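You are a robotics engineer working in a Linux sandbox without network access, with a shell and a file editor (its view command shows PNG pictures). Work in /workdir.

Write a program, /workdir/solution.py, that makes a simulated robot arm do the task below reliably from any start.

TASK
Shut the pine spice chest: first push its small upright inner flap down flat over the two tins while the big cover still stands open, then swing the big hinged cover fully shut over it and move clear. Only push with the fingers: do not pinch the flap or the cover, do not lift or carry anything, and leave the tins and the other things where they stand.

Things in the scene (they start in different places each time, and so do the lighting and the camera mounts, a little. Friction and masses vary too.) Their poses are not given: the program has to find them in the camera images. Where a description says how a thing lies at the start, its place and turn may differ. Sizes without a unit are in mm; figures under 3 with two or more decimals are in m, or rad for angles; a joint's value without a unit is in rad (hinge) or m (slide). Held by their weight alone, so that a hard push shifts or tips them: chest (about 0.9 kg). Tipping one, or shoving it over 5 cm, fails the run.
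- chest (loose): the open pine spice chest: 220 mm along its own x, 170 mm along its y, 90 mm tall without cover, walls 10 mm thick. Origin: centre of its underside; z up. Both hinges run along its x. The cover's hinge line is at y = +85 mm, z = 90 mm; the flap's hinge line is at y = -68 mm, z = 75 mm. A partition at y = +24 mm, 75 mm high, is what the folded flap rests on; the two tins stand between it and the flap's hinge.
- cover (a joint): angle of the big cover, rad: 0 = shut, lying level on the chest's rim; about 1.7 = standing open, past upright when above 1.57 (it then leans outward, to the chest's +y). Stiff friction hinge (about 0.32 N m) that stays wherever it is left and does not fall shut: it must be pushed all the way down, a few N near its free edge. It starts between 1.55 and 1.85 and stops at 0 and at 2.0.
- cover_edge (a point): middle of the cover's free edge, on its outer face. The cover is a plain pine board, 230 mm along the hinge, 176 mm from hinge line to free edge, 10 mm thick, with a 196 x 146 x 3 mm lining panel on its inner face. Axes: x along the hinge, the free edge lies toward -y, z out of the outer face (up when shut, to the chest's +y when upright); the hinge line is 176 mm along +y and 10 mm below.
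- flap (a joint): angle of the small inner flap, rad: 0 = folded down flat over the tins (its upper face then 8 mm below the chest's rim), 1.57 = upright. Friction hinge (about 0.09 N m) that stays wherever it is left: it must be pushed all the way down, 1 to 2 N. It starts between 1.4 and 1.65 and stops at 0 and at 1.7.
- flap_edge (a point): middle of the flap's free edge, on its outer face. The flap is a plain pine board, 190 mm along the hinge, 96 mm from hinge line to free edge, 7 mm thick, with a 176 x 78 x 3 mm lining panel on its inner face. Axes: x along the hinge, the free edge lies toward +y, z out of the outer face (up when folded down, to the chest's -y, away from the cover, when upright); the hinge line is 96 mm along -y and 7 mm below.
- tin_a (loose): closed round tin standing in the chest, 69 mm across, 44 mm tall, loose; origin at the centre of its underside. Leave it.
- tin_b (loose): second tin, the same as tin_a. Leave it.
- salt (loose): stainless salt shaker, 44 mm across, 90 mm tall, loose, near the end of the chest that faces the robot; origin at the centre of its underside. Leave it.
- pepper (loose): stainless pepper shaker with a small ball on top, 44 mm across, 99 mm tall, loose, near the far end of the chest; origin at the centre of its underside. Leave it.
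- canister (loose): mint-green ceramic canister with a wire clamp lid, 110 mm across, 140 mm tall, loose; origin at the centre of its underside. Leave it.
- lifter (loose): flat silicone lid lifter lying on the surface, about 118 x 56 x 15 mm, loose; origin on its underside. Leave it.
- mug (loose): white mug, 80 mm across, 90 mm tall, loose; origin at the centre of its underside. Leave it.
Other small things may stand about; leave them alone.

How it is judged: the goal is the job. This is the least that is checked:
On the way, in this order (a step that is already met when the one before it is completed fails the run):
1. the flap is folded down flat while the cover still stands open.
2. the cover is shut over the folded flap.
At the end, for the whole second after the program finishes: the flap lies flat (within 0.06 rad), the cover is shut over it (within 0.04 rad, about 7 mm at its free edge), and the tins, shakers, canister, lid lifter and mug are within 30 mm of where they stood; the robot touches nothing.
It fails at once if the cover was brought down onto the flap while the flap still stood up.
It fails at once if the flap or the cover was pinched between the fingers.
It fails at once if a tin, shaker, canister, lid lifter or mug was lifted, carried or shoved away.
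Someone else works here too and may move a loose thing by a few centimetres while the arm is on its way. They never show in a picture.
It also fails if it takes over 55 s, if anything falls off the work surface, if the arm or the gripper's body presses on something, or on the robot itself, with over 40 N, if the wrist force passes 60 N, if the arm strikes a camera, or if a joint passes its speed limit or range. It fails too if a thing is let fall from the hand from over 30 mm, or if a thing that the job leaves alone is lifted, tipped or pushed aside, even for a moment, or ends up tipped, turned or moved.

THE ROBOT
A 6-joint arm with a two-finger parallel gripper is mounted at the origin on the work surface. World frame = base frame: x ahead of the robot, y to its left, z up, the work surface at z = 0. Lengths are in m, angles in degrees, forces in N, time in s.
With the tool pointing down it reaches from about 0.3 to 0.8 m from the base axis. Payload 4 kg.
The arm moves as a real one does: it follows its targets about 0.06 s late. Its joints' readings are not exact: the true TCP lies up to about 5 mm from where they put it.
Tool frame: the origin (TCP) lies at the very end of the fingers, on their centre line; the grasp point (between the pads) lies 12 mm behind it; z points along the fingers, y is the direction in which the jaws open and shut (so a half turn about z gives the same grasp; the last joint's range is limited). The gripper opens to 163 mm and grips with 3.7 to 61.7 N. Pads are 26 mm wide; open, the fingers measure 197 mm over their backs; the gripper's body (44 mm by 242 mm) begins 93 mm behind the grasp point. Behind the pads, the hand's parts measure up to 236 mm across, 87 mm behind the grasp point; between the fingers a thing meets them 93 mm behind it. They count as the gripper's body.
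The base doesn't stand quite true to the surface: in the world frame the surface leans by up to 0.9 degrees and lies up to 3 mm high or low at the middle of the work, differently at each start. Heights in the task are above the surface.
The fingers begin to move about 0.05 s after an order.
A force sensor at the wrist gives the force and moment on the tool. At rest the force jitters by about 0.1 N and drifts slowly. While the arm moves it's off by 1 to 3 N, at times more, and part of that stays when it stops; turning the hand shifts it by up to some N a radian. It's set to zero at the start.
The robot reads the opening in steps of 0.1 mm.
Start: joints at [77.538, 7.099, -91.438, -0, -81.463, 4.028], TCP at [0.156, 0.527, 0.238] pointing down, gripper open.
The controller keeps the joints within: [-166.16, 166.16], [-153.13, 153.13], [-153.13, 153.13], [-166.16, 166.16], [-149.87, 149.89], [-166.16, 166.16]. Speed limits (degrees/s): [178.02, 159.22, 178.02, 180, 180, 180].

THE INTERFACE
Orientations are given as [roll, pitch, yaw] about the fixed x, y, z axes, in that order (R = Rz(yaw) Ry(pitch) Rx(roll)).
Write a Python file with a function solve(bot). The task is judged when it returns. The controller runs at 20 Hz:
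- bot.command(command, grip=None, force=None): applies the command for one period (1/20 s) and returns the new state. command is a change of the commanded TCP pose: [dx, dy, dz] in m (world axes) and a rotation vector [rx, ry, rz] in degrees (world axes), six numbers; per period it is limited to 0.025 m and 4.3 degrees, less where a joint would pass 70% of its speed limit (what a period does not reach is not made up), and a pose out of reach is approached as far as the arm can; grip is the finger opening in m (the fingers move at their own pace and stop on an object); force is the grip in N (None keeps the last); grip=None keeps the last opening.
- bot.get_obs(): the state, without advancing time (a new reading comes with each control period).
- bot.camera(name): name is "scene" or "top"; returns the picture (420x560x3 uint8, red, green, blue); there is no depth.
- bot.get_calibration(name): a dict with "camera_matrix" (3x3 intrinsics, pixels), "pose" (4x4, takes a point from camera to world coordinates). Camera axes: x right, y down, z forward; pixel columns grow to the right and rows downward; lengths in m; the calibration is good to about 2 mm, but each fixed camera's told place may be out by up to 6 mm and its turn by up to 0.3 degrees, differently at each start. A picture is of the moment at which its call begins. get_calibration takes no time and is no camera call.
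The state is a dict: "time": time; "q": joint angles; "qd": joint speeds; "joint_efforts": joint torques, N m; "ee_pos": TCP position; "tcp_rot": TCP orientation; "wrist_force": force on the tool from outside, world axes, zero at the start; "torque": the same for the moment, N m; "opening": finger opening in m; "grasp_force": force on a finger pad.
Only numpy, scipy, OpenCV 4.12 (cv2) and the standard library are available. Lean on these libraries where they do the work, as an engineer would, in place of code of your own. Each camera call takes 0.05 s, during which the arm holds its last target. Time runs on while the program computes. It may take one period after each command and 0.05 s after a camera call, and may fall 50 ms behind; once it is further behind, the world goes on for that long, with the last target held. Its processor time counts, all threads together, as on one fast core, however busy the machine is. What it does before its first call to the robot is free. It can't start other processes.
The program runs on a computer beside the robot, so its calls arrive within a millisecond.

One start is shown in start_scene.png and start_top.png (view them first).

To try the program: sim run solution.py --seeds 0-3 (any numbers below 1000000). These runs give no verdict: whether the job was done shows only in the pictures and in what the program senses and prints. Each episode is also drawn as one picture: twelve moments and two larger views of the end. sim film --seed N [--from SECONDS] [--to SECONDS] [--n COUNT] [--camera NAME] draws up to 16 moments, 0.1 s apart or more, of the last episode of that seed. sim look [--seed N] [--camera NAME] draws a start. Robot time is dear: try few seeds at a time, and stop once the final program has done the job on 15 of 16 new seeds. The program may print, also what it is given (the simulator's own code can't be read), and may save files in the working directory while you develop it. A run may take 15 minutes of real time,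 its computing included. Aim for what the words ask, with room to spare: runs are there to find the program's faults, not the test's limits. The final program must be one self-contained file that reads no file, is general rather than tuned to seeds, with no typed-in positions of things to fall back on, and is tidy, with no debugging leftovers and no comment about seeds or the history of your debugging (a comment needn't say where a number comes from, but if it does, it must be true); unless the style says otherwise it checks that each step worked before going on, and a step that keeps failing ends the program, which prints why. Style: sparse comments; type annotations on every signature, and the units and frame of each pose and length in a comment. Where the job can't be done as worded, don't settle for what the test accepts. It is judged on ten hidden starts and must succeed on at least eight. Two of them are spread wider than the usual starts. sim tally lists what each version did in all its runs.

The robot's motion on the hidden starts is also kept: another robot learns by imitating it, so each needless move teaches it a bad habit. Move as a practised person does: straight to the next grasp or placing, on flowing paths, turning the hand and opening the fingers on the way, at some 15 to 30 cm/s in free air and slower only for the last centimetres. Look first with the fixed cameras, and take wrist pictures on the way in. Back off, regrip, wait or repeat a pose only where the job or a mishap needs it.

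View /workdir/start_scene.png

View /workdir/start_top.png

```bash
cd /workdir; ls -la; sim --help; sim run --help; sim look --help; sim film --help; nproc; python3 -c "import matplotlib; print(1)"
```

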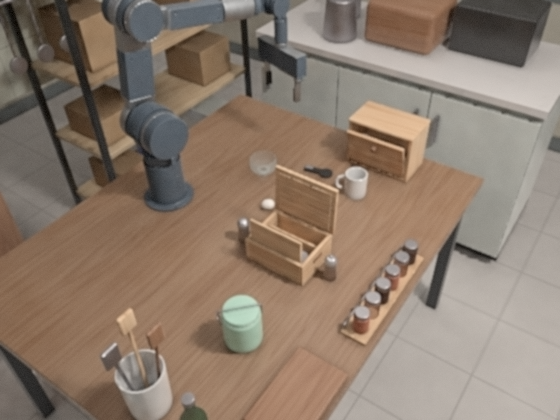

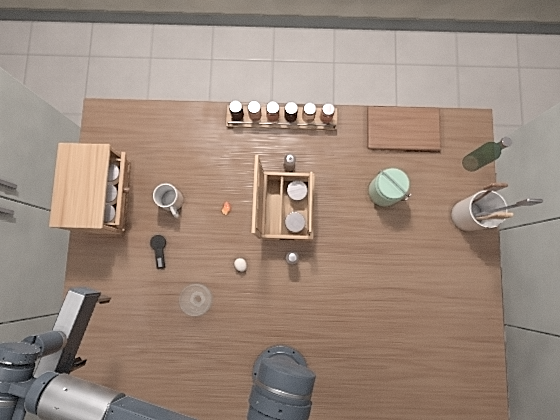

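```text
total 636
drwxr-xr-x  3 agent agent   4096 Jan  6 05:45 .
drwxr-xr-x 23 root  root    4096 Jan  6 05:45 ..
drwxr-xr-x  2 agent agent   4096 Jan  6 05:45 pics
-rw-r--r--  1 agent agent 301691 Jan  1  1970 start_scene.png
-rw-r--r--  1 agent agent 332392 Jan  1  1970 start_top.png
usage: sim [-h] {run,look,film,tally} ...

positional arguments:
  {run,look,film,tally}

options:
  -h, --help            show this help message and exit
usage: sim run [-h] [--seeds SEEDS] [--film] program

positional arguments:
  program

options:
  -h, --help     show this help message and exit
  --seeds SEEDS
  --film
usage: sim look [-h] [--seed SEED] [--camera CAMERA]

options:
  -h, --help       show this help message and exit
  --seed SEED
  --camera CAMERA
usage: sim film [-h] [--seed SEED] [--from START] [--to STOP] [--n N]
                [--camera CAMERA]

options:
  -h, --help       show this help message and exit
  --seed SEED
  --from START
  --to STOP
  --n N
  --camera CAMERA
4
Traceback (most recent call last):
  File "<string>", line 1, in <module>
    import matplotlib; print(1)
    ^^^^^^^^^^^^^^^^^
ModuleNotFoundError: No module named 'matplotlib'
```

```bash
cd /workdir; mkdir -p data; cat > cap.py <<'E'
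import numpy as np, pickle, os, hashlib
def solve(bot):
    d={}
    for n in ("scene","top"):
        d[n]=bot.camera(n); d[n+"_cal"]=bot.get_calibration(n)
    d["scene2"]=bot.camera("scene"); d["top2"]=bot.camera("top")
    d["obs"]=bot.get_obs()
    h=hashlib.md5(d["top"].tobytes()).hexdigest()[:6]
    pickle.dump(d,open(f"data/{h}.pkl","wb"))
    print(h); np.set_printoptions(precision=4,suppress=True)
    print(d["scene_cal"],d["top_cal"],d["obs"])
E
sim run cap.py --seeds 0-3; ls data pics; sim look --seed 5; ls pics
```

```text
seed 0: ran (1.5 s)
  peaks (forces smoothed over 0.04 s; joint_speed as a share of its limit): {'wrist_N': 0.05, 'joint_speed': 0.0}
  printed:
    34ceeb
    {'camera_matrix': array([[537.7154,   0.    , 284.7281],
           [  0.    , 537.7154, 210.2117],
           [  0.    ,   0.    ,   1.    ]]), 'pose': array([[ 0.8265,  0.3779, -0.4172,  1.2424],
           [ 0.5629, -0.5479,  0.6189, -1.0381],
           [ 0.0053, -0.7463, -0.6655,  1.304 ],
           [ 0.    ,  0.    ,  0.    ,  1.    ]])} {'camera_matrix': array([[411.1418,   0.    , 278.7646],
           [  0.    , 411.1418, 212.2747],
           [  0.    ,   0.    ,   1.    ]]), 'pose': array([[-0.0073, -0.9858,  0.1678,  0.3329],
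           [-0.9999,  0.0084,  0.0056, -0.0066],
           [-0.0069, -0.1678, -0.9858,  1.409 ],
           [ 0.    ,  0.    ,  0.    ,  1.    ]])} {'time': 0.2, 'q': array([ 77.5387,   7.1241, -91.4446,   0.0027, -81.4633,   4.0278]), 'qd': array([-0.033 ,  0.0234,  0.0262, -0.0591,  0.0741, -0.0137]), 'joint_efforts': array([ -0.0558, -39.3801,  30.4479,  -0.8352,  -0.0251,   0.006 ]), 'ee_pos': array([0.1561, 0.5273, 0.2382]), 'tcp_rot': array([-179.9996,    0.0321,   73.5105]), 'wrist_force': array([-0.216 , -0.0568, -0.2474]), 'torque': array([-0.0023, -0.0013,  0.0018]), 'grasp_force': 0.0, 'opening': 0.163308}
seed 1: ran (1.5 s)
  peaks (forces smoothed over 0.04 s; joint_speed as a share of its limit): {'wrist_N': 0.05, 'joint_speed': 0.0}
  printed:
    2509ed
    {'camera_matrix': array([[537.7154,   0.    , 284.7281],
           [  0.    , 537.7154, 210.2117],
           [  0.    ,   0.    ,   1.    ]]), 'pose': array([[ 0.8298,  0.3595, -0.4268,  1.2606],
           [ 0.558 , -0.5394,  0.6306, -1.0476],
           [-0.0036, -0.7614, -0.6482,  1.2637],
           [ 0.    ,  0.    ,  0.    ,  1.    ]])} {'camera_matrix': array([[411.1418,   0.    , 278.7646],
           [  0.    , 411.1418, 212.2747],
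           [  0.    ,   0.    ,   1.    ]]), 'pose': array([[-0.0199, -0.9864,  0.1634,  0.3328],
           [-0.9998,  0.0203,  0.0003,  0.0169],
           [-0.0036, -0.1634, -0.9866,  1.43  ],
           [ 0.    ,  0.    ,  0.    ,  1.    ]])} {'time': 0.2, 'q': array([ 77.5387,   7.1244, -91.4446,   0.0028, -81.4633,   4.0278]), 'qd': array([-0.0206, -0.0291, -0.0187,  0.0106,  0.0012, -0.0479]), 'joint_efforts': array([ -0.3806, -38.7876,  30.5332,  -0.8991,  -0.0391,   0.0806]), 'ee_pos': array([0.1561, 0.5273, 0.2382]), 'tcp_rot': array([-179.9995,    0.0324,   73.5105]), 'wrist_force': array([-0.0659, -0.0787, -0.1868]), 'torque': array([-0.0007, -0.006 ,  0.0017]), 'grasp_force': 0.0, 'opening': 0.163308}
seed 2: ran (1.5 s)
  peaks (forces smoothed over 0.04 s; joint_speed as a share of its limit): {'wrist_N': 0.03, 'joint_speed': 0.0}
  printed:
    5b724a
    {'camera_matrix': array([[537.7154,   0.    , 284.7281],
           [  0.    , 537.7154, 210.2117],
           [  0.    ,   0.    ,   1.    ]]), 'pose': array([[ 0.8296,  0.3655, -0.422 ,  1.2579],
           [ 0.5582, -0.5574,  0.6146, -1.0345],
           [-0.0106, -0.7455, -0.6664,  1.2865],
           [ 0.    ,  0.    ,  0.    ,  1.    ]])} {'camera_matrix': array([[411.1418,   0.    , 278.7646],
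           [  0.    , 411.1418, 212.2747],
           [  0.    ,   0.    ,   1.    ]]), 'pose': array([[ 0.0144, -0.9845,  0.1746,  0.3227],
           [-0.9998, -0.0167, -0.0122,  0.0178],
           [ 0.0149, -0.1743, -0.9846,  1.4317],
           [ 0.    ,  0.    ,  0.    ,  1.    ]])} {'time': 0.2, 'q': array([ 77.5386,   7.1247, -91.5039,   0.0033, -81.4629,   4.0277]), 'qd': array([-0.0053, -0.0053,  0.0192, -0.0347,  0.0524, -0.0256]), 'joint_efforts': array([  0.0391, -39.4867,  23.4161,  -0.9262,  -0.0024,   0.0626]), 'ee_pos': array([0.156 , 0.5269, 0.2377]), 'tcp_rot': array([179.9968,   0.0915,  73.5103]), 'wrist_force': array([-0.1272, -0.1401, -0.2089]), 'torque': array([-0.0006,  0.0024,  0.0003]), 'grasp_force': 0.0, 'opening': 0.163308}
seed 3: ran (1.5 s)
  peaks (forces smoothed over 0.04 s; joint_speed as a share of its limit): {'wrist_N': 0.04, 'joint_speed': 0.0}
  printed:
    13c864
    {'camera_matrix': array([[537.7154,   0.    , 284.7281],
           [  0.    , 537.7154, 210.2117],
           [  0.    ,   0.    ,   1.    ]]), 'pose': array([[ 0.8244,  0.3885, -0.4117,  1.2412],
           [ 0.5659, -0.5524,  0.612 , -1.0421],
           [ 0.0104, -0.7375, -0.6752,  1.301 ],
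           [ 0.    ,  0.    ,  0.    ,  1.    ]])} {'camera_matrix': array([[411.1418,   0.    , 278.7646],
           [  0.    , 411.1418, 212.2747],
           [  0.    ,   0.    ,   1.    ]]), 'pose': array([[ 0.0233, -0.987 ,  0.159 ,  0.3182],
           [-0.9997, -0.0215,  0.0132,  0.0097],
           [-0.0096, -0.1593, -0.9872,  1.4282],
           [ 0.    ,  0.    ,  0.    ,  1.    ]])} {'time': 0.2, 'q': array([ 77.5379,   7.1245, -91.5041,   0.0025, -81.4632,   4.0281]), 'qd': array([-0.0026, -0.0506, -0.0461,  0.0151, -0.0287, -0.0021]), 'joint_efforts': array([  0.4072, -39.4155,  23.4516,  -0.8346,  -0.0704,   0.0331]), 'ee_pos': array([0.156 , 0.5269, 0.2377]), 'tcp_rot': array([179.996 ,   0.0918,  73.5094]), 'wrist_force': array([ 0.0334, -0.1541,  0.061 ]), 'torque': array([-0.0073, -0.0031, -0.0027]), 'grasp_force': 0.0, 'opening': 0.163308}
4 run
data:
13c864.pkl
2509ed.pkl
34ceeb.pkl
5b724a.pkl

pics:
picture: /workdir/pics/look_1.png
look_1.png
```

```bash
cd /workdir; cat > view.py <<'E'
import pickle,glob,cv2,numpy as np,os
rows=[];rows2=[]
for f in sorted(glob.glob('data/*.pkl'),key=os.path.getmtime):
    d=pickle.load(open(f,'rb'))
    rows.append(np.hstack([d['scene'],d['top']]))
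    rows2.append(np.hstack([cv2.resize(d['scene'][140:310,200:380],None,fx=4,fy=4,interpolation=cv2.INTER_CUBIC),cv2.resize(d['top'][120:290,200:380],None,fx=4,fy=4,interpolation=cv2.INTER_CUBIC)]))
    print(np.std(d['scene'].astype(float)-d['scene2']),np.std(d['top'].astype(float)-d['top2']))
cv2.imwrite('a.png',np.vstack(rows)[...,::-1]);cv2.imwrite('b.png',np.vstack(rows2[:2])[...,::-1]);cv2.imwrite('c.png',np.vstack(rows2[2:])[...,::-1])
E
python3 view.py
```

View /workdir/a.png

View /workdir/b.png

View /workdir/pics/look_1.png

```text
2.0564862014552188 3.890992996931394
1.9063404163368929 3.6013893739620473
2.0564918500380593 3.4319351960650364
1.916850851084834 3.3165584370261314
```

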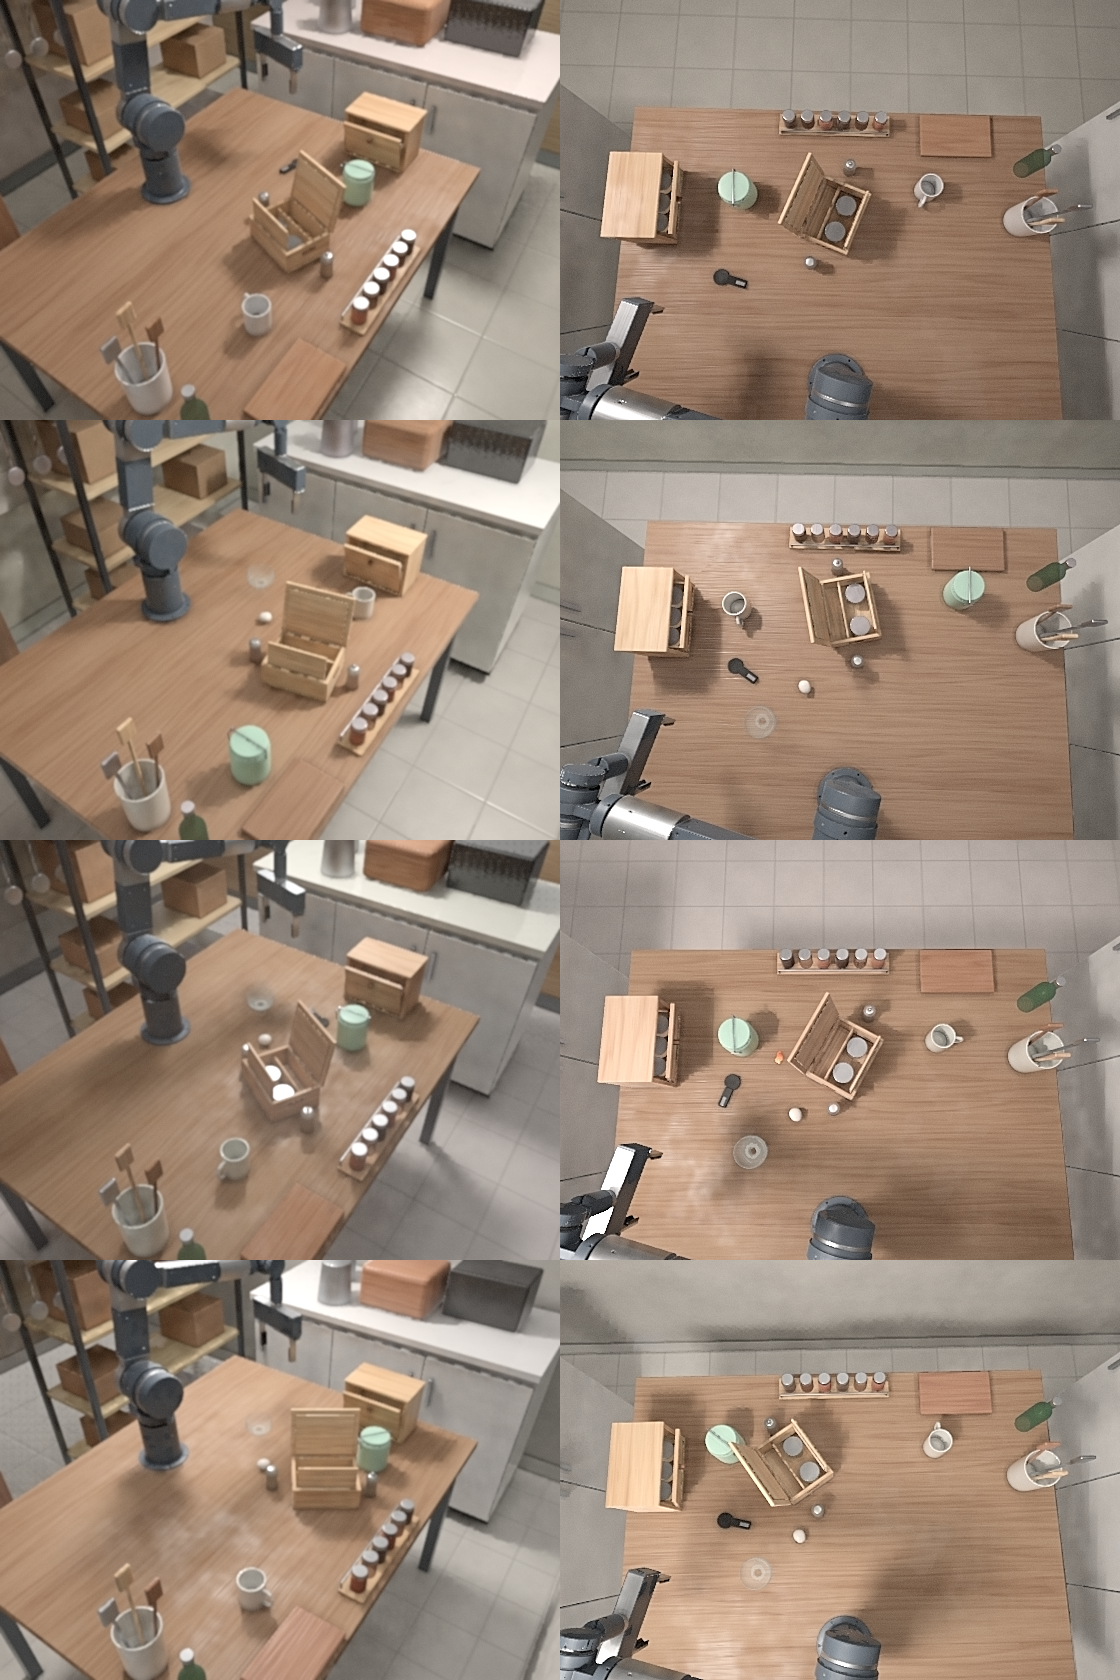

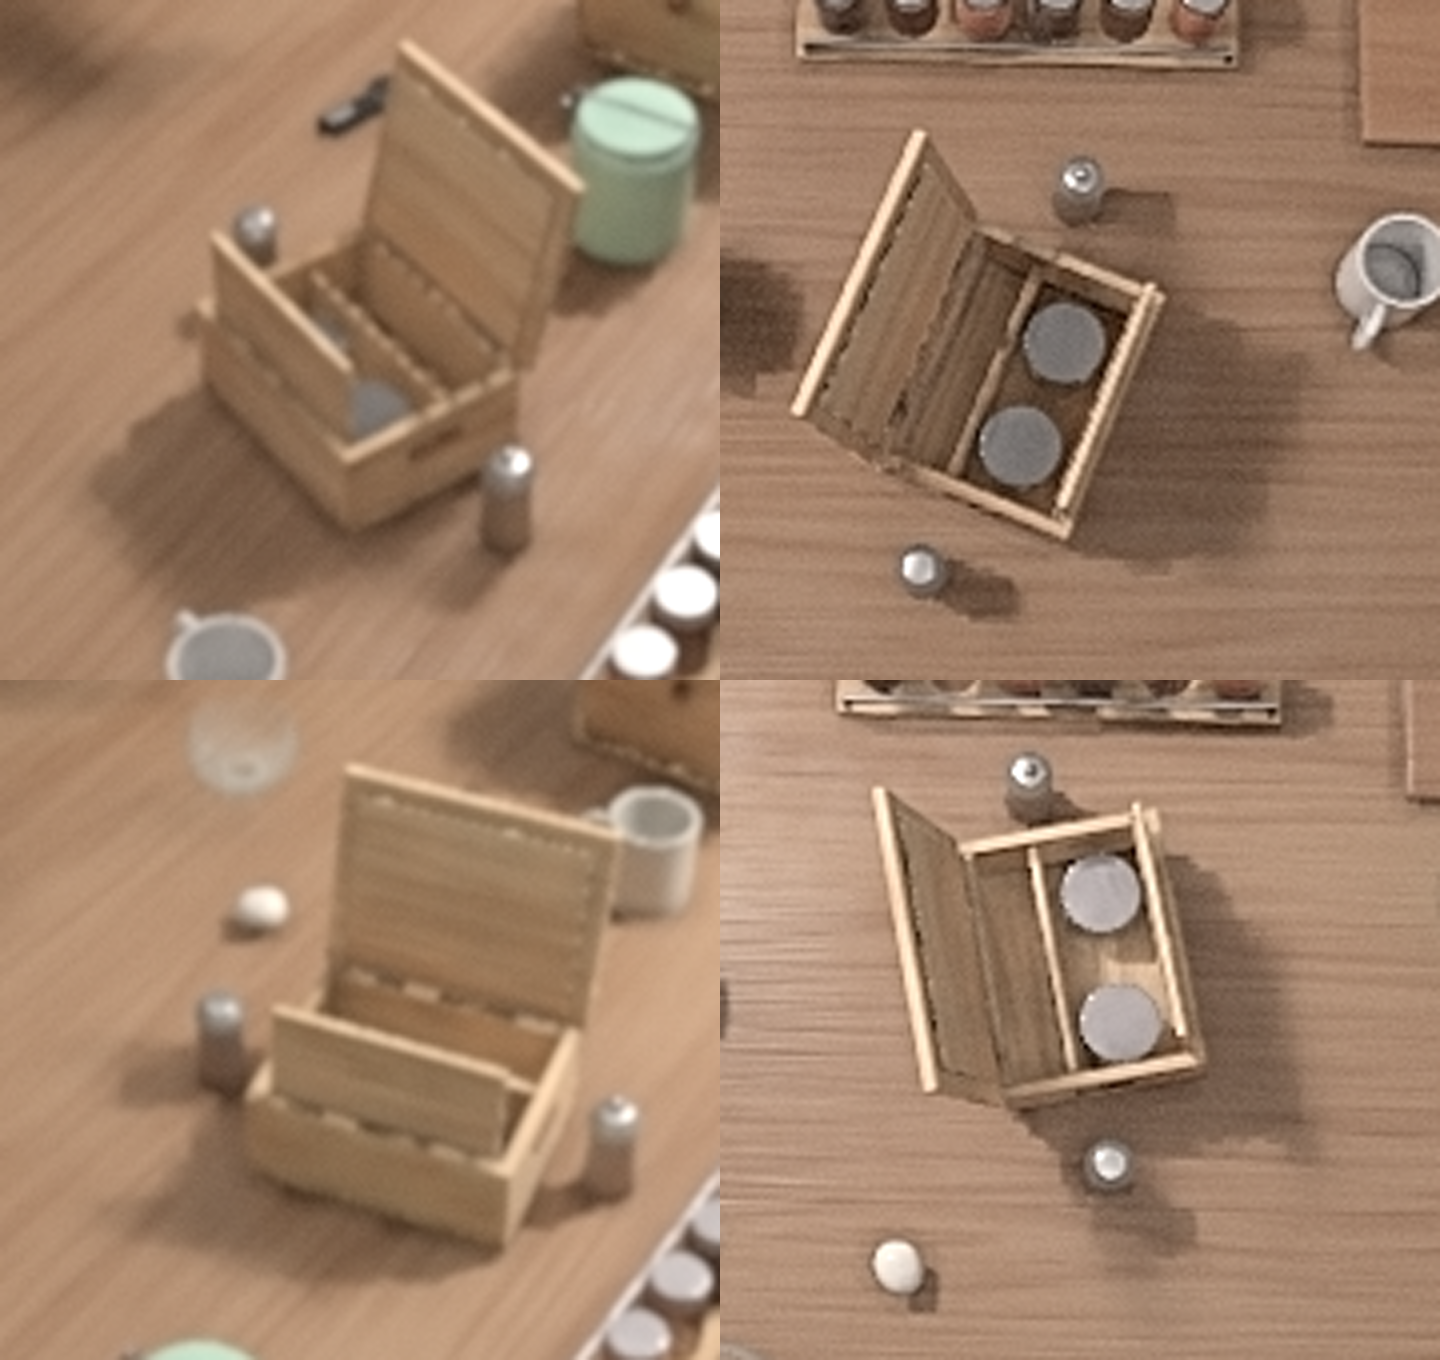

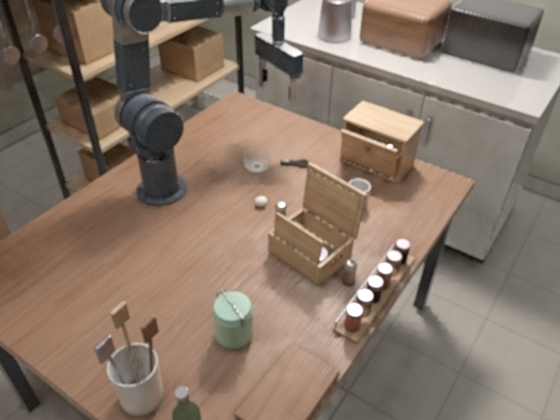

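```bash
cd /workdir; sed -i '/scene2/d; /print(d\[/d' cap.py; sim run cap.py --seeds 4-13 | grep -c ran
cat > percep.py <<'E'
"""Shut the spice chest: push the flap flat, then swing the cover shut over it."""
from __future__ import annotations

import itertools
from dataclasses import dataclass, replace
from typing import Any, Callable

import cv2
import numpy as np
from scipy.interpolate import BSpline
from scipy.spatial.transform import Rotation

Array = np.ndarray
cv2.setNumThreads(1)


@dataclass(frozen=True)
class Lid:
    """A hinged board. Lengths in m, chest frame."""
    name: str
    hinge_y: float
    hinge_z: float
    side: int  # sign of the chest's y toward which the free edge lies when shut
    length: float
    width: float
    thickness: float

    def frame(self, angle: float) -> Array:
        """4x4 pose (m, chest frame) at an angle (rad): origin on the hinge, z out of the outer face."""
        c, s = np.cos(angle), self.side * np.sin(angle)
        return np.array([[1, 0, 0, 0], [0, c, -s, self.hinge_y], [0, s, c, self.hinge_z], [0, 0, 0, 1]])

    def box(self) -> Array:
        """Low and high corner, m, in the lid's own frame."""
        low, high = sorted((0.0, self.side * self.length))
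        return np.array([[-self.width / 2, low, 0], [self.width / 2, high, self.thickness]])

    def face_point(self, angle: float, radius: float) -> Array:
        """Point (m, chest frame) on the middle of the outer face, radius m from the hinge."""
        return (self.frame(angle) @ [0, self.side * radius, self.thickness, 1])[:3]


FLAP = Lid("flap", -0.068, 0.075, 1, 0.096, 0.190, 0.007)
COVER = Lid("cover", 0.085, 0.090, -1, 0.176, 0.230, 0.010)

# Boxes as low and high corner, m, chest frame.
SHELL = np.array([[-0.110, -0.085, 0], [0.110, 0.085, 0.090]])
CAVITY = np.array([[-0.100, -0.075, 0.010], [0.100, 0.075, 0.090]])
PARTITION = np.array([[-0.100, 0.021, 0], [0.100, 0.027, 0.075]])
SOLIDS = np.array([
    [[-0.110, -0.085, 0], [-0.100, 0.085, 0.090]], [[0.100, -0.085, 0], [0.110, 0.085, 0.090]],
    [[-0.110, -0.085, 0], [0.110, -0.075, 0.090]], [[-0.110, 0.075, 0], [0.110, 0.085, 0.090]], PARTITION])


@dataclass(frozen=True)
class Chest:
    """x, y in m and yaw in rad, world frame; hinge angles in rad."""
    x: float
    y: float
    yaw: float
    cover: float
    flap: float

    def frame(self) -> Array:
        """4x4 pose, m, chest to world."""
        c, s = np.cos(self.yaw), np.sin(self.yaw)
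        return np.array([[c, -s, 0, self.x], [s, c, 0, self.y], [0, 0, 1, 0], [0, 0, 0, 1]])


def transform(pose: Array, points: Array) -> Array:
    """Apply a 4x4 pose or a 3x4 projection to points (m)."""
    return points @ pose[:3, :3].T + pose[:3, 3]


def edge_samples(box: Array, top_only: bool = False, hollow: bool = False) -> Array:
    """Samples along a box's long edges, (n, 3, 3): place (m, box's frame) and both face normals."""
    rows = []
    for axis, i, j in itertools.product(range(3), (0, 1), (0, 1)):
        a, b = [k for k in range(3) if k != axis]
        if top_only and (b != 2 or j == 0):
            continue
        count = int((box[1, axis] - box[0, axis]) / 0.016)
        for along in np.linspace(*box[:, axis], count + 2)[1:-1]:
            row = np.zeros((3, 3))
            row[0, [axis, a, b]] = along, box[i, a], box[j, b]
            row[1, a], row[2, b] = (2 * i - 1) * (-1 if hollow else 1), 2 * j - 1
            rows.append(row)
    return np.array(rows)


BODY_EDGES = np.concatenate([edge_samples(SHELL), edge_samples(CAVITY, True, True), edge_samples(PARTITION, True)])
LID_EDGES = {lid: edge_samples(lid.box()) for lid in (COVER, FLAP)}


def hidden(points: Array, eye: Array, boxes: Array) -> Array:
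    """Whether a box lies between each point and the eye (all in m, in one frame)."""
    t = (boxes[:, :, :, None] - points.T) / (eye - points).T
    enter, leave = t.min(axis=1).max(axis=1), t.max(axis=1).min(axis=1)
    return (leave > np.maximum(enter, 0)).any(axis=0)


class View:
    """One picture, against which poses of the chest's edge model are scored."""

    def __init__(self, picture: Array, calibration: dict[str, Any]) -> None:
        pose = np.array(calibration["pose"], float)
        self.eye = pose[:3, 3]  # m, world frame
        self.projection = np.array(calibration["camera_matrix"]) @ np.linalg.inv(pose)[:3]
        red, green, blue = cv2.split(cv2.GaussianBlur(picture.astype(np.float32), (0, 0), 0.8))
        self.shade = cv2.log(green + 10)
        wood = cv2.erode((red > 1.1 * blue).astype(np.uint8), np.ones((3, 3), np.uint8))
        self.slope = cv2.merge([cv2.Sobel(self.shade, cv2.CV_32F, dx, 1 - dx, scale=1 / 8) * wood for dx in (1, 0)])

    def pixels(self, points: Array) -> Array:
        """Pixels of points (m, world frame)."""
        p = transform(self.projection, points)
        return p[..., :2] / p[..., 2:]

    def edges(self, chest: Chest) -> tuple[Array, Array, Array]:
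        """Visible edge samples: places (m, chest frame), picture normals, and which are known to brighten that way."""
        frames = {lid: lid.frame(getattr(chest, lid.name)) for lid in LID_EDGES}
        parts = [BODY_EDGES]
        for lid, frame in frames.items():
            parts.append(LID_EDGES[lid] @ frame[:3, :3].T)
            parts[-1][:, 0] += frame[:3, 3]
        place, first, second = np.concatenate(parts).transpose(1, 0, 2)
        world = chest.frame()
        eye = transform(np.linalg.inv(world), self.eye)
        probe = place + 0.0005 * (first + second)
        seen = ~hidden(probe, eye, SOLIDS)
        for lid, frame in frames.items():
            back = np.linalg.inv(frame)
            seen &= ~hidden(transform(back, probe), transform(back, eye), lid.box()[None])
        place, first, second = place[seen], first[seen], second[seen]
        # Faces that look up are lit best, so the picture brightens into them.
        inward = -np.where(first[:, 2:] > second[:, 2:], second, first)
        signed = np.maximum(first[:, 2], second[:, 2]) > 0.8
        at, ahead, inside = self.pixels(transform(world, place + 0.001 * np.array([0 * place, np.cross(first, second), inward])))
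        normal = (ahead - at) @ [[0, 1], [-1, 0]]
        normal *= (np.sign(np.sum(normal * (inside - at), axis=1)) / np.linalg.norm(normal, axis=1))[:, None]
        return place, normal, signed

    def scores(self, chest: Chest, shifts: Array, stride: int = 1) -> Array:
        """Edge evidence for the chest displaced by each shift (x, y in m, world frame)."""
        place, normal, signed = (a[::stride] for a in self.edges(chest))
        at = transform(self.projection, transform(chest.frame(), place)).astype(np.float32)
        moved = (shifts @ self.projection[:, :2].T).astype(np.float32)
        u, v, w = (at[:, k] + moved[:, k, None] for k in range(3))
        slope = cv2.remap(self.slope, u / w, v / w, cv2.INTER_LINEAR)
        normal = normal.astype(np.float32)
        response = np.tanh((slope[..., 0] * normal[:, 0] + slope[..., 1] * normal[:, 1]) / 0.07)
        return stride * (response[:, signed].sum(axis=1) + 0.7 * (np.abs(response[:, ~signed]) - 0.25).sum(axis=1))

    def score(self, chest: Chest) -> float:
        return float(self.scores(chest, np.zeros((1, 2)))[0])

    def search(self, chest: Chest, step: float, count: int, turns: Array, stride: int = 1) -> Chest:
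        """Best pose within count steps (m) each way in world x and y, and among the turns (rad)."""
        shifts = step * np.mgrid[-count:count + 1, -count:count + 1].reshape(2, -1).T
        table = np.array([self.scores(replace(chest, yaw=chest.yaw + t), shifts, stride) for t in turns])
        turn, shift = np.unravel_index(table.argmax(), table.shape)
        return replace(chest, x=chest.x + shifts[shift, 0], y=chest.y + shifts[shift, 1], yaw=chest.yaw + turns[turn])

    def polish(self, chest: Chest) -> Chest:
        return self.search(chest, 0.001, 5, np.radians(np.arange(-3, 3.1, 1)))

    def track(self, chest: Chest) -> Chest:
        """Find the chest again within 6 cm of a known pose."""
        return self.polish(self.search(chest, 0.004, 15, np.radians(np.arange(-16, 17, 4)), 2))

    def fit_angle(self, chest: Chest, lid: Lid, angles: Array) -> Chest:
        """The chest with that lid at the best of the angles (rad)."""
        return max((replace(chest, **{lid.name: float(a)}) for a in angles), key=self.score)

    def ridges(self, frame: Array, height: float, count: int, cell: float) -> tuple[Array, Array]:
        """Bright lines along x and along y in a level grid (cell and height in m) centred on a world pose."""
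        grid = np.array([[cell, 0, -cell * count / 2], [0, cell, -cell * count / 2], [0, 0, height], [0, 0, 1]])
        flat = cv2.warpPerspective(self.shade, self.projection @ frame @ grid, (count, count),
                                   flags=cv2.INTER_LINEAR | cv2.WARP_INVERSE_MAP, borderMode=cv2.BORDER_REPLICATE)
        along_x, along_y = (np.tanh((flat - np.maximum(np.roll(flat, 2, k), np.roll(flat, -2, k))).clip(0) / 0.15)
                            for k in (0, 1))
        return along_x, along_y

    def detect(self) -> Chest:
        """Search the arm's reach for the open chest by its bright rim and the lids' free edges."""
        cell, count = 0.004, 220  # m, cells a side
        found = []

        def line(ridge: Array, size: tuple[float, float], x: float, y: float, slack: float) -> Array:
            mean = cv2.blur(ridge, tuple(max(1, round(s / cell)) for s in size))
            mean = cv2.dilate(mean, np.ones((2 * round(slack / cell) + 1, 1), np.uint8))
            return np.roll(mean, (-round(y / cell), -round(x / cell)), (0, 1))

        for yaw in np.radians(np.arange(-90, 90.1, 3)):
            frame = Chest(0.55, 0, yaw, 0, 0).frame()  # the middle of the arm's reach
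            rim_x, rim_y = self.ridges(frame, SHELL[1, 2], count, cell)
            votes = line(rim_x, (0.2, 0), 0, 0.024, 0.004) * 0.5
            for end in (-0.105, 0.105):
                votes += line(rim_y, (0, 0.16), end, 0, 0)
            for lid, angle, slack in ((COVER, 1.7, 0.036), (FLAP, 1.52, 0.016)):
                _, y, z = lid.face_point(angle, lid.length)
                y += lid.side * lid.thickness / 2
                votes += line(self.ridges(frame, z, count, cell)[0], (lid.width, 0), 0, y, slack)
            _, best, _, (column, row) = cv2.minMaxLoc(votes)
            x, y, _ = transform(frame, cell * np.array([column - count / 2, row - count / 2, 0]))
            found.append((best, Chest(x, y, yaw, 1.7, 1.52)))
        fits = []
        for _, chest in sorted(found, key=lambda f: -f[0])[:3]:
            for span in (0.25, 0.04):
                chest = self.fit_angle(chest, COVER, chest.cover + np.linspace(-span, span, 17))
                chest = self.polish(self.fit_angle(chest, FLAP, chest.flap + np.linspace(-span, span, 11)))
            fits.append(chest)
        self.found = found
        return max(fits, key=self.score)
E
cat > test.py <<'E'
import pickle,glob,os,time,sys
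from percep import *
def draw(img,v,c,s=3):
    p,n,sg=v.edges(c); uv=v.pixels(transform(c.frame(),p)); m=v.pixels(np.array([c.x,c.y,0.12])).astype(int)
    x0,y0=m[0]-65,m[1]-65
    im=cv2.resize(img[y0:y0+130,x0:x0+130],None,fx=s,fy=s,interpolation=cv2.INTER_CUBIC)
    for q,g in zip(uv,sg): cv2.circle(im,tuple(((q-[x0,y0]+.5)*s).astype(int).tolist()),1,(255,0,0) if g else (0,0,255),-1)
    return im
def f(c): return "%.4f %.4f %6.1f c%.2f f%.2f"%(c.x,c.y,np.degrees(c.yaw),c.cover,c.flap)
if __name__=="__main__":
  ims=[]
  for fn in sorted(glob.glob('data/*.pkl'),key=os.path.getmtime):
    d=pickle.load(open(fn,'rb'))
    t=time.process_time(); v=View(d['top'],d['top_cal']); c=v.detect(); t1=time.process_time()
    s=View(d['scene'],d['scene_cal']); c2=s.track(c); t2=time.process_time()
    c3=s.fit_angle(s.fit_angle(c2,COVER,np.arange(1.4,2,.02)),FLAP,np.arange(0,1.8,.03))
    b=max(x[0] for x in v.found); o=max(x[0] for x in v.found if abs(x[1].yaw-c.yaw)>.2)
    print(f(c),'| d %5.1f %5.1f %4.1f dc %.2f df %.2f'%(1e3*(c2.x-c.x),1e3*(c2.y-c.y),np.degrees(c2.yaw-c.yaw),c3.cover-c.cover,c3.flap-c.flap),'sc %.0f %.0f votes %.2f %.2f t %.2f %.3f'%(v.score(c),s.score(c2),b,o,t1-t,t2-t1))
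    ims.append(np.hstack([draw(d['top'],v,c),draw(d['scene'],s,c2)]))
  if len(ims)%2: ims.append(ims[0]*0)
  rows=[np.hstack(ims[i:i+2]) for i in range(0,len(ims),2)]
  cv2.imwrite('a.png',np.vstack(rows[:4])[...,::-1]);cv2.imwrite('b.png',np.vstack(rows[4:8])[...,::-1])
E
OMP_NUM_THREADS=1 python3 test.py
```

View /workdir/a.png

```text
10
0.5575 0.0126  -21.0 c1.80 f1.58 | d -10.0   8.0 -1.0 dc 0.00 df 0.01 sc 158 105 votes 3.85 2.16 t 0.22 0.020
0.6178 -0.0063   12.0 c1.82 f1.47 | d   1.0  -3.0  1.0 dc -0.00 df -0.03 sc 137 85 votes 3.81 2.76 t 0.22 0.020
0.5425 -0.0186  -29.0 c1.76 f1.68 | d -14.0  13.0 -1.0 dc 0.02 df -0.15 sc 148 59 votes 3.58 2.08 t 0.22 0.021
0.5979 0.1671   35.0 c1.78 f1.54 | d   9.0 -10.0 -2.0 dc 0.02 df -0.01 sc 132 95 votes 3.20 1.94 t 0.22 0.018
0.6322 0.0359  -10.0 c1.67 f1.46 | d  -1.0  -5.0  1.0 dc 0.01 df -0.02 sc 142 112 votes 3.75 1.96 t 0.22 0.020
0.5236 0.0656   -4.0 c1.80 f1.55 | d  -1.0   3.0 -1.0 dc 0.02 df -0.05 sc 143 79 votes 3.29 1.96 t 0.22 0.019
0.5265 0.0441  -15.0 c1.73 f1.46 | d  -7.0   8.0  0.0 dc 0.01 df 0.01 sc 166 102 votes 3.55 2.89 t 0.22 0.021
0.4906 0.0056  -14.0 c1.60 f1.59 | d  -4.0   8.0 -1.0 dc 0.00 df 0.00 sc 145 90 votes 3.93 2.21 t 0.21 0.019
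0.4500 0.1860   34.0 c1.65 f1.45 | d  14.0 -11.0  2.0 dc -0.03 df -0.01 sc 164 79 votes 3.50 2.69 t 0.21 0.018
0.5326 -0.0604   14.0 c1.79 f1.44 | d -10.0   4.0  0.0 dc 0.01 df -0.00 sc 137 102 votes 3.37 1.86 t 0.21 0.018
0.4559 -0.1137  -45.0 c1.81 f1.53 | d   1.0  -6.0  0.0 dc -0.01 df 0.00 sc 153 123 votes 3.40 1.98 t 0.21 0.020
0.5101 -0.0560  -23.0 c1.71 f1.63 | d   6.0   6.0  0.0 dc 0.01 df -0.16 sc 148 82 votes 3.61 2.18 t 0.21 0.019
0.5708 0.0534  -24.0 c1.61 f1.45 | d   8.0 -11.0  1.0 dc -0.01 df -0.01 sc 143 77 votes 2.86 2.50 t 0.21 0.019
0.6495 0.0481  -21.0 c1.74 f1.49 | d  -5.0  -4.0 -1.0 dc -0.00 df 0.01 sc 132 100 votes 3.40 1.90 t 0.21 0.019
```

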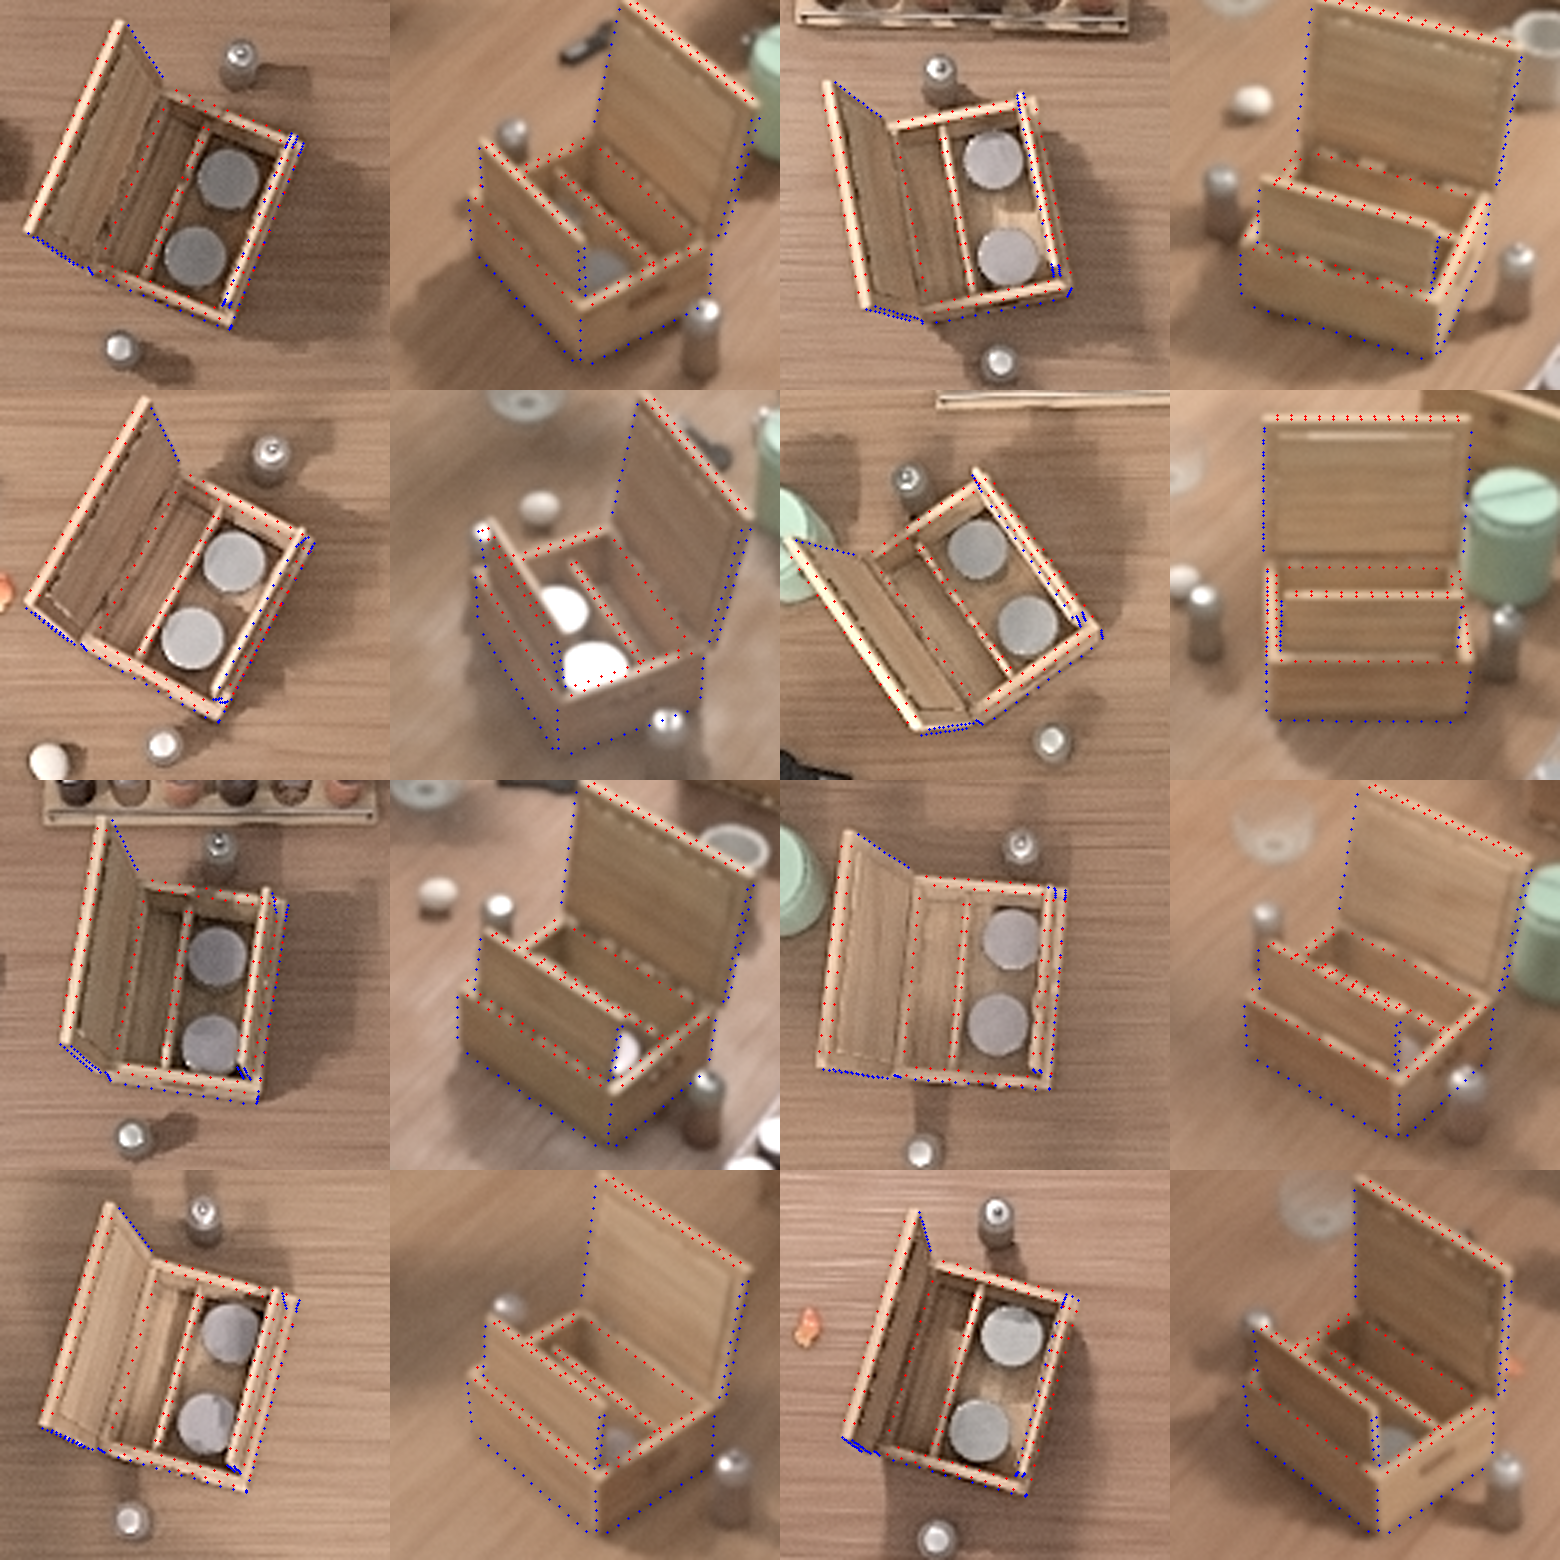

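```bash
cd /workdir; python3 - <<'E'
s=open('percep.py').read().replace("        self.found = found\n","")
s+='''

class Eyes:
    """Keeps the estimate of the chest, in the world frame."""

    def __init__(self, bot: Any) -> None:
        self.bot = bot
        self.chest = Chest(0, 0, 0, 0, 0)
        self.bias = np.zeros(3)  # scene camera's pose less the estimate: x, y in m, yaw in rad
        self.quality = 0.0

    def view(self, name: str) -> View:
        return View(self.bot.camera(name), self.bot.get_calibration(name))

    def survey(self) -> None:
        """Find the open chest with both cameras."""
        for _ in range(ATTEMPTS):
            top, scene = self.view("top"), self.view("scene")
            above = top.detect()
            aside = scene.track(above)
            for lid, angles in ((COVER, np.arange(1.45, 2.0, 0.02)), (FLAP, np.arange(1.3, 1.72, 0.03))):
                best = max(({lid.name: float(a)} for a in angles),
                           key=lambda a: top.score(replace(above, **a)) + scene.score(replace(aside, **a)))
                above, aside = top.polish(replace(above, **best)), scene.polish(replace(aside, **best))
            self.quality = scene.score(aside)
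            gap = aside.place() - above.place()
            if top.score(above) > 70 and self.quality > 35 and np.hypot(*gap[:2]) < 0.035:
                self.chest = above.moved(0.3 * gap)
                self.bias = 0.7 * gap
                return
        raise Failure("the open chest was not found in the pictures")

    def glance(self) -> tuple[View, Chest]:
        """Follow the chest if it has been moved; returns the view and the chest as it appears there."""
        scene = self.view("scene")
        known = self.chest.moved(self.bias)
        near, far = scene.polish(known), scene.track(known)
        seen = far if scene.score(far) > 1.15 * scene.score(near) else near
        print("glance", self.bot.get_obs()["time"], np.round(seen.place() - known.place(), 3), round(scene.score(near)), round(scene.score(far)), round(self.quality))
        if scene.score(seen) < 0.4 * self.quality:
            return scene, known
        if np.linalg.norm((seen.place() - known.place()) * [1, 1, 0.1]) > 0.005:
            self.chest = seen.moved(-self.bias)
        return scene, seen

    def measure(self, lid: Lid) -> float:
        """A lid's angle, rad."""
        scene, seen = self.glance()
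        angle = getattr(scene.fit_angle(seen, lid, np.arange(0, 1.9, 0.08)), lid.name)
        print("measure", lid.name, angle)
        return angle


def timed(knots: Array) -> tuple[Array, Array]:
    """Round off knots (x, y, z in m; speed in m/s) into a rest-to-rest path: times (s) and points (m)."""
    spans = len(knots) - 2
    spline = BSpline(np.r_[0, 0, np.arange(spans + 1), spans, spans], knots, 2)
    u = np.linspace(0, spans, 40 * spans)
    points, speed = spline(u)[:, :3], spline(u)[:, 3]
    d1, d2 = spline(u, 1)[:, :3], spline(u, 2)[:, :3]
    bend = np.linalg.norm(np.cross(d1, d2), axis=1) / (np.linalg.norm(d1, axis=1) ** 3 + 1e-12)
    squared = np.minimum(speed ** 2, ACCELERATION / (bend + 1e-9))
    squared[[0, -1]] = 0
    steps = np.linalg.norm(np.diff(points, axis=0), axis=1)
    gain = 2 * ACCELERATION * np.r_[0, np.cumsum(steps)]
    squared = np.minimum(gain + np.minimum.accumulate(squared - gain),
                         np.minimum.accumulate((squared + gain)[::-1])[::-1] - gain)
    speed = np.sqrt(squared.clip(1e-8))
    return np.r_[0, np.cumsum(2 * steps / (speed[1:] + speed[:-1]))], points


def tip_on(lid: Lid, angle: float) -> Array:
    """TCP (m, chest frame) that sets the leading corner of the upright fingers on the lid's outer face."""
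    return lid.face_point(angle, lid.length - EDGE_MARGIN) - [0, lid.side * FINGER_HALF_WIDTH, 0]


def stroke(lid: Lid, angle: float, start: Array, crest: float) -> Array:
    """Knots (chest frame) from start (m), at crest height (m) to behind the lid, then round its hinge until flat."""
    touch = tip_on(lid, angle)
    edge = lid.face_point(angle, lid.length)
    behind = lid.side * min(lid.side * touch[1], lid.side * edge[1] - FINGER_HALF_WIDTH) - lid.side * STANDOFF
    knots = [[*start, FREE_SPEED]]
    reach = np.hypot(start[0], start[1] - behind)
    rise = start[:2] + (0.35 if start[2] > edge[2] else 0.0) * (np.array([0, behind]) - start[:2])
    knots.append([*rise, crest, FREE_SPEED])
    knots.append([0, behind - lid.side * 0.01, crest, FREE_SPEED])
    knots.append([0, behind, touch[2], 0.12])
    slow = SLOW_HEIGHT / (lid.length - EDGE_MARGIN)
    for a in np.linspace(angle, slow, 10):
        knots.append([*tip_on(lid, a), TOUCH_SPEED if a == angle else PUSH_SPEED])
    knots[-1][3] = PRESS_SPEED
    flat = tip_on(lid, 0)
    knots += [[*flat + [0, 0, dz], PRESS_SPEED] for dz in (SLOW_HEIGHT / 2, 0, -OVERTRAVEL)]
    return np.array(knots)


class Arm:
    """Runs paths laid out in the chest's frame, with the shut fingers pointing down."""

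    def __init__(self, bot: Any, eyes: Eyes) -> None:
        self.bot, self.eyes = bot, eyes
        self.state = bot.get_obs()
        self.target = np.array(self.state["ee_pos"], float)  # commanded TCP, m, world frame
        self.yaw = np.radians(self.state["tcp_rot"][2])  # commanded, rad, world frame
        self.chest = eyes.chest  # eases toward the estimate

    def local(self, point: Array) -> Array:
        """A point (m, world frame) in the chest's frame."""
        return transform(np.linalg.inv(self.chest.frame()), point)

    def step(self, point: Array) -> None:
        """One period toward a point (m, chest frame), turning the hand's long side along the hinges."""
        self.chest = self.chest.moved(np.clip(0.4 * (self.eyes.chest.place() - self.chest.place()), -EASE, EASE))
        move = transform(self.chest.frame(), point) - self.target
        move *= min(1, MAX_STEP / (np.linalg.norm(move) + 1e-9))
        turn = np.clip(0.25 * (self.chest.yaw + np.pi / 2 - self.yaw), -MAX_TURN, MAX_TURN)
        self.target, self.yaw = self.target + move, self.yaw + turn
        self.state = self.bot.command([*move, 0, 0, np.degrees(turn)], grip=0.0, force=10.0)

    def follow(self, knots: Array, floor: float, looks: list) -> bool:
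        times, points = timed(knots)
        looks = list(looks)
        now, late = 0.0, 0.0
        base = np.array(self.state["wrist_force"])
        recent = []
        while now < times[-1] + 2 * PERIOD:
            at = lambda t: np.array([np.interp(t, times, c) for c in points.T])
            look = bool(looks) and looks[0][0](at(now))
            now += PERIOD * (1 + late + 0.5 * look)
            late = 0.5 * look
            self.step(at(now))
            force = np.array(self.state["wrist_force"]) - base
            if self.state["ee_pos"][2] > floor or now < 0.6:
                recent = recent[-3:] + [force[2]]
                if np.linalg.norm(force) > 15 and now > 0.6:
                    return True
            elif force[2] - np.median(recent) > PRESS_FORCE:
                return True
            if look:
                looks.pop(0)[1]()
        return False


def solve(bot: Any) -> None:
    eyes = Eyes(bot)
    eyes.survey()
    print(eyes.chest, eyes.bias)
    arm = Arm(bot, eyes)
    k = stroke(FLAP, eyes.chest.flap, arm.local(arm.target), 0.305)
    r = arm.follow(k, 0.082 + SLOW_HEIGHT, [(lambda p: p[1] < 0.1, eyes.glance), (lambda p: p[1] < 0 and p[2] < 0.22, eyes.glance)])
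    print(r, arm.local(arm.state["ee_pos"]), arm.state["time"])
    eyes.chest = replace(eyes.chest, flap=0.0)
    k = stroke(COVER, eyes.chest.cover, arm.local(arm.target), 0.305)
    r = arm.follow(k, 0.100 + SLOW_HEIGHT, [(lambda p: p[2] > 0.24, lambda: eyes.measure(FLAP)), (lambda p: p[1] > 0.12, eyes.glance)])
    print(r, arm.local(arm.state["ee_pos"]), arm.state["time"])
    eyes.chest = replace(eyes.chest, cover=0.0)
    p = arm.local(arm.target)
    arm.follow(np.array([[*p, .25], [*p + [0, 0, .06], .25], [*p + [-.04, 0, .12], .25]]), 0, [])
    eyes.measure(COVER)
'''
s=s.replace('''cv2.setNumThreads(1)
''','''cv2.setNumThreads(1)

PERIOD = 0.05  # s
ATTEMPTS = 3
FREE_SPEED, PUSH_SPEED, TOUCH_SPEED, PRESS_SPEED = 0.28, 0.15, 0.07, 0.025  # m/s
ACCELERATION = 0.8  # m/s^2
MAX_STEP = 0.024  # m a period
MAX_TURN = np.radians(2.0)  # rad a period
EASE = np.array([0.008, 0.008, 0.03])  # m, m, rad a period
FINGER_HALF_WIDTH = 0.013  # m
EDGE_MARGIN = 0.020  # m from a lid's free edge to where it is pushed
STANDOFF = 0.030  # m
SLOW_HEIGHT = 0.014  # m
OVERTRAVEL = 0.016  # m
PRESS_FORCE = 4.0  # N


class Failure(Exception):
    """A step that could not be done."""
''')
s=s.replace('''    def frame(self) -> Array:
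        """4x4 pose, m, chest to world."""''','''    def place(self) -> Array:
        return np.array([self.x, self.y, self.yaw])

    def moved(self, by: Array) -> Chest:
        """Displaced by x, y (m) and yaw (rad), world frame."""
        return Chest(*(self.place() + by), self.cover, self.flap)

    def frame(self) -> Array:
        """4x4 pose, m, chest to world."""''')
open('solution.py','w').write(s)
E
cat > wrap.txt <<'E'

_solve = solve
class _Rec:
    def __init__(s, b): s.b=b; s.log=[]; s.pics=[]
    def command(s, c, **k):
        st=s.b.command(c, **k); s.log.append((list(c), st)); return st
    def camera(s, n):
        st=s.b.get_obs(); p=s.b.camera(n); s.pics.append((n,st,p,s.b.get_calibration(n))); return p
    def __getattr__(s, n): return getattr(s.b, n)
def solve(bot):
    import pickle, time, os
    r=_Rec(bot)
    try: _solve(r)
    finally:
        r.camera("scene"); r.camera("top")
        os.makedirs("logs",exist_ok=True)
        n="logs/%03d.pkl"%0
        import hashlib
        n="logs/%s.pkl"%hashlib.md5(r.pics[0][2].tobytes()).hexdigest()[:6]
        pickle.dump((r.log,r.pics),open(n,"wb")); print(n)
E
cat solution.py wrap.txt > dev.py; sim run dev.py --seeds 0-1
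```

```text
seed 0: ran (8.63 s, 0.33 s of it while the program computed)
  peaks (forces smoothed over 0.04 s; joint_speed as a share of its limit): {'wrist_N': 27.2, 'joint_speed': 0.3}
  printed:
    Chest(x=np.float64(0.5393842161019626), y=np.float64(-0.015736092482725547), yaw=np.float64(-0.5235987755982989), cover=1.7700000000000002, flap=1.5400000000000003) [-0.0119  0.0091  0.    ]
    glance 1.9333 [0.001 0.    0.   ] 81 81 85
    glance 3.5833 [0.001 0.    0.   ] 81 81 85
    True [ 0.00030178 -0.0047761   0.08252444] 5.5833
    True [-0.00088519  0.00311148  0.19558918] 6.2333
    glance 7.2333 [ 0.005 -0.005  0.017] 50 50 85
    measure cover 1.76
    logs/21a611.pkl
seed 1: ran (8.67 s, 0.33 s of it while the program computed)
  peaks (forces smoothed over 0.04 s; joint_speed as a share of its limit): {'wrist_N': 26.05, 'joint_speed': 0.4}
  printed:
    Chest(x=np.float64(0.6015966449965757), y=np.float64(0.1637765617267709), yaw=np.float64(0.6003932626860493), cover=1.7900000000000003, flap=1.5400000000000003) [ 0.0063     -0.0077     -0.02443461]
    glance 2.425 [-0.001  0.001  0.   ] 94 94 96
    glance 3.475 [0.    0.    0.017] 79 79 96
    True [ 0.00016223 -0.00495028  0.07876895] 5.625
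    True [-0.00079432  0.00357959  0.19144128] 6.275
    glance 7.275 [ 0.004 -0.003  0.017] 49 49 96
    measure cover 1.84
    logs/ca65a7.pkl
seed 0 drawn, picture: /workdir/pics/film_16_0.png
seed 1 drawn, picture: /workdir/pics/film_16_1.png
2 run
```

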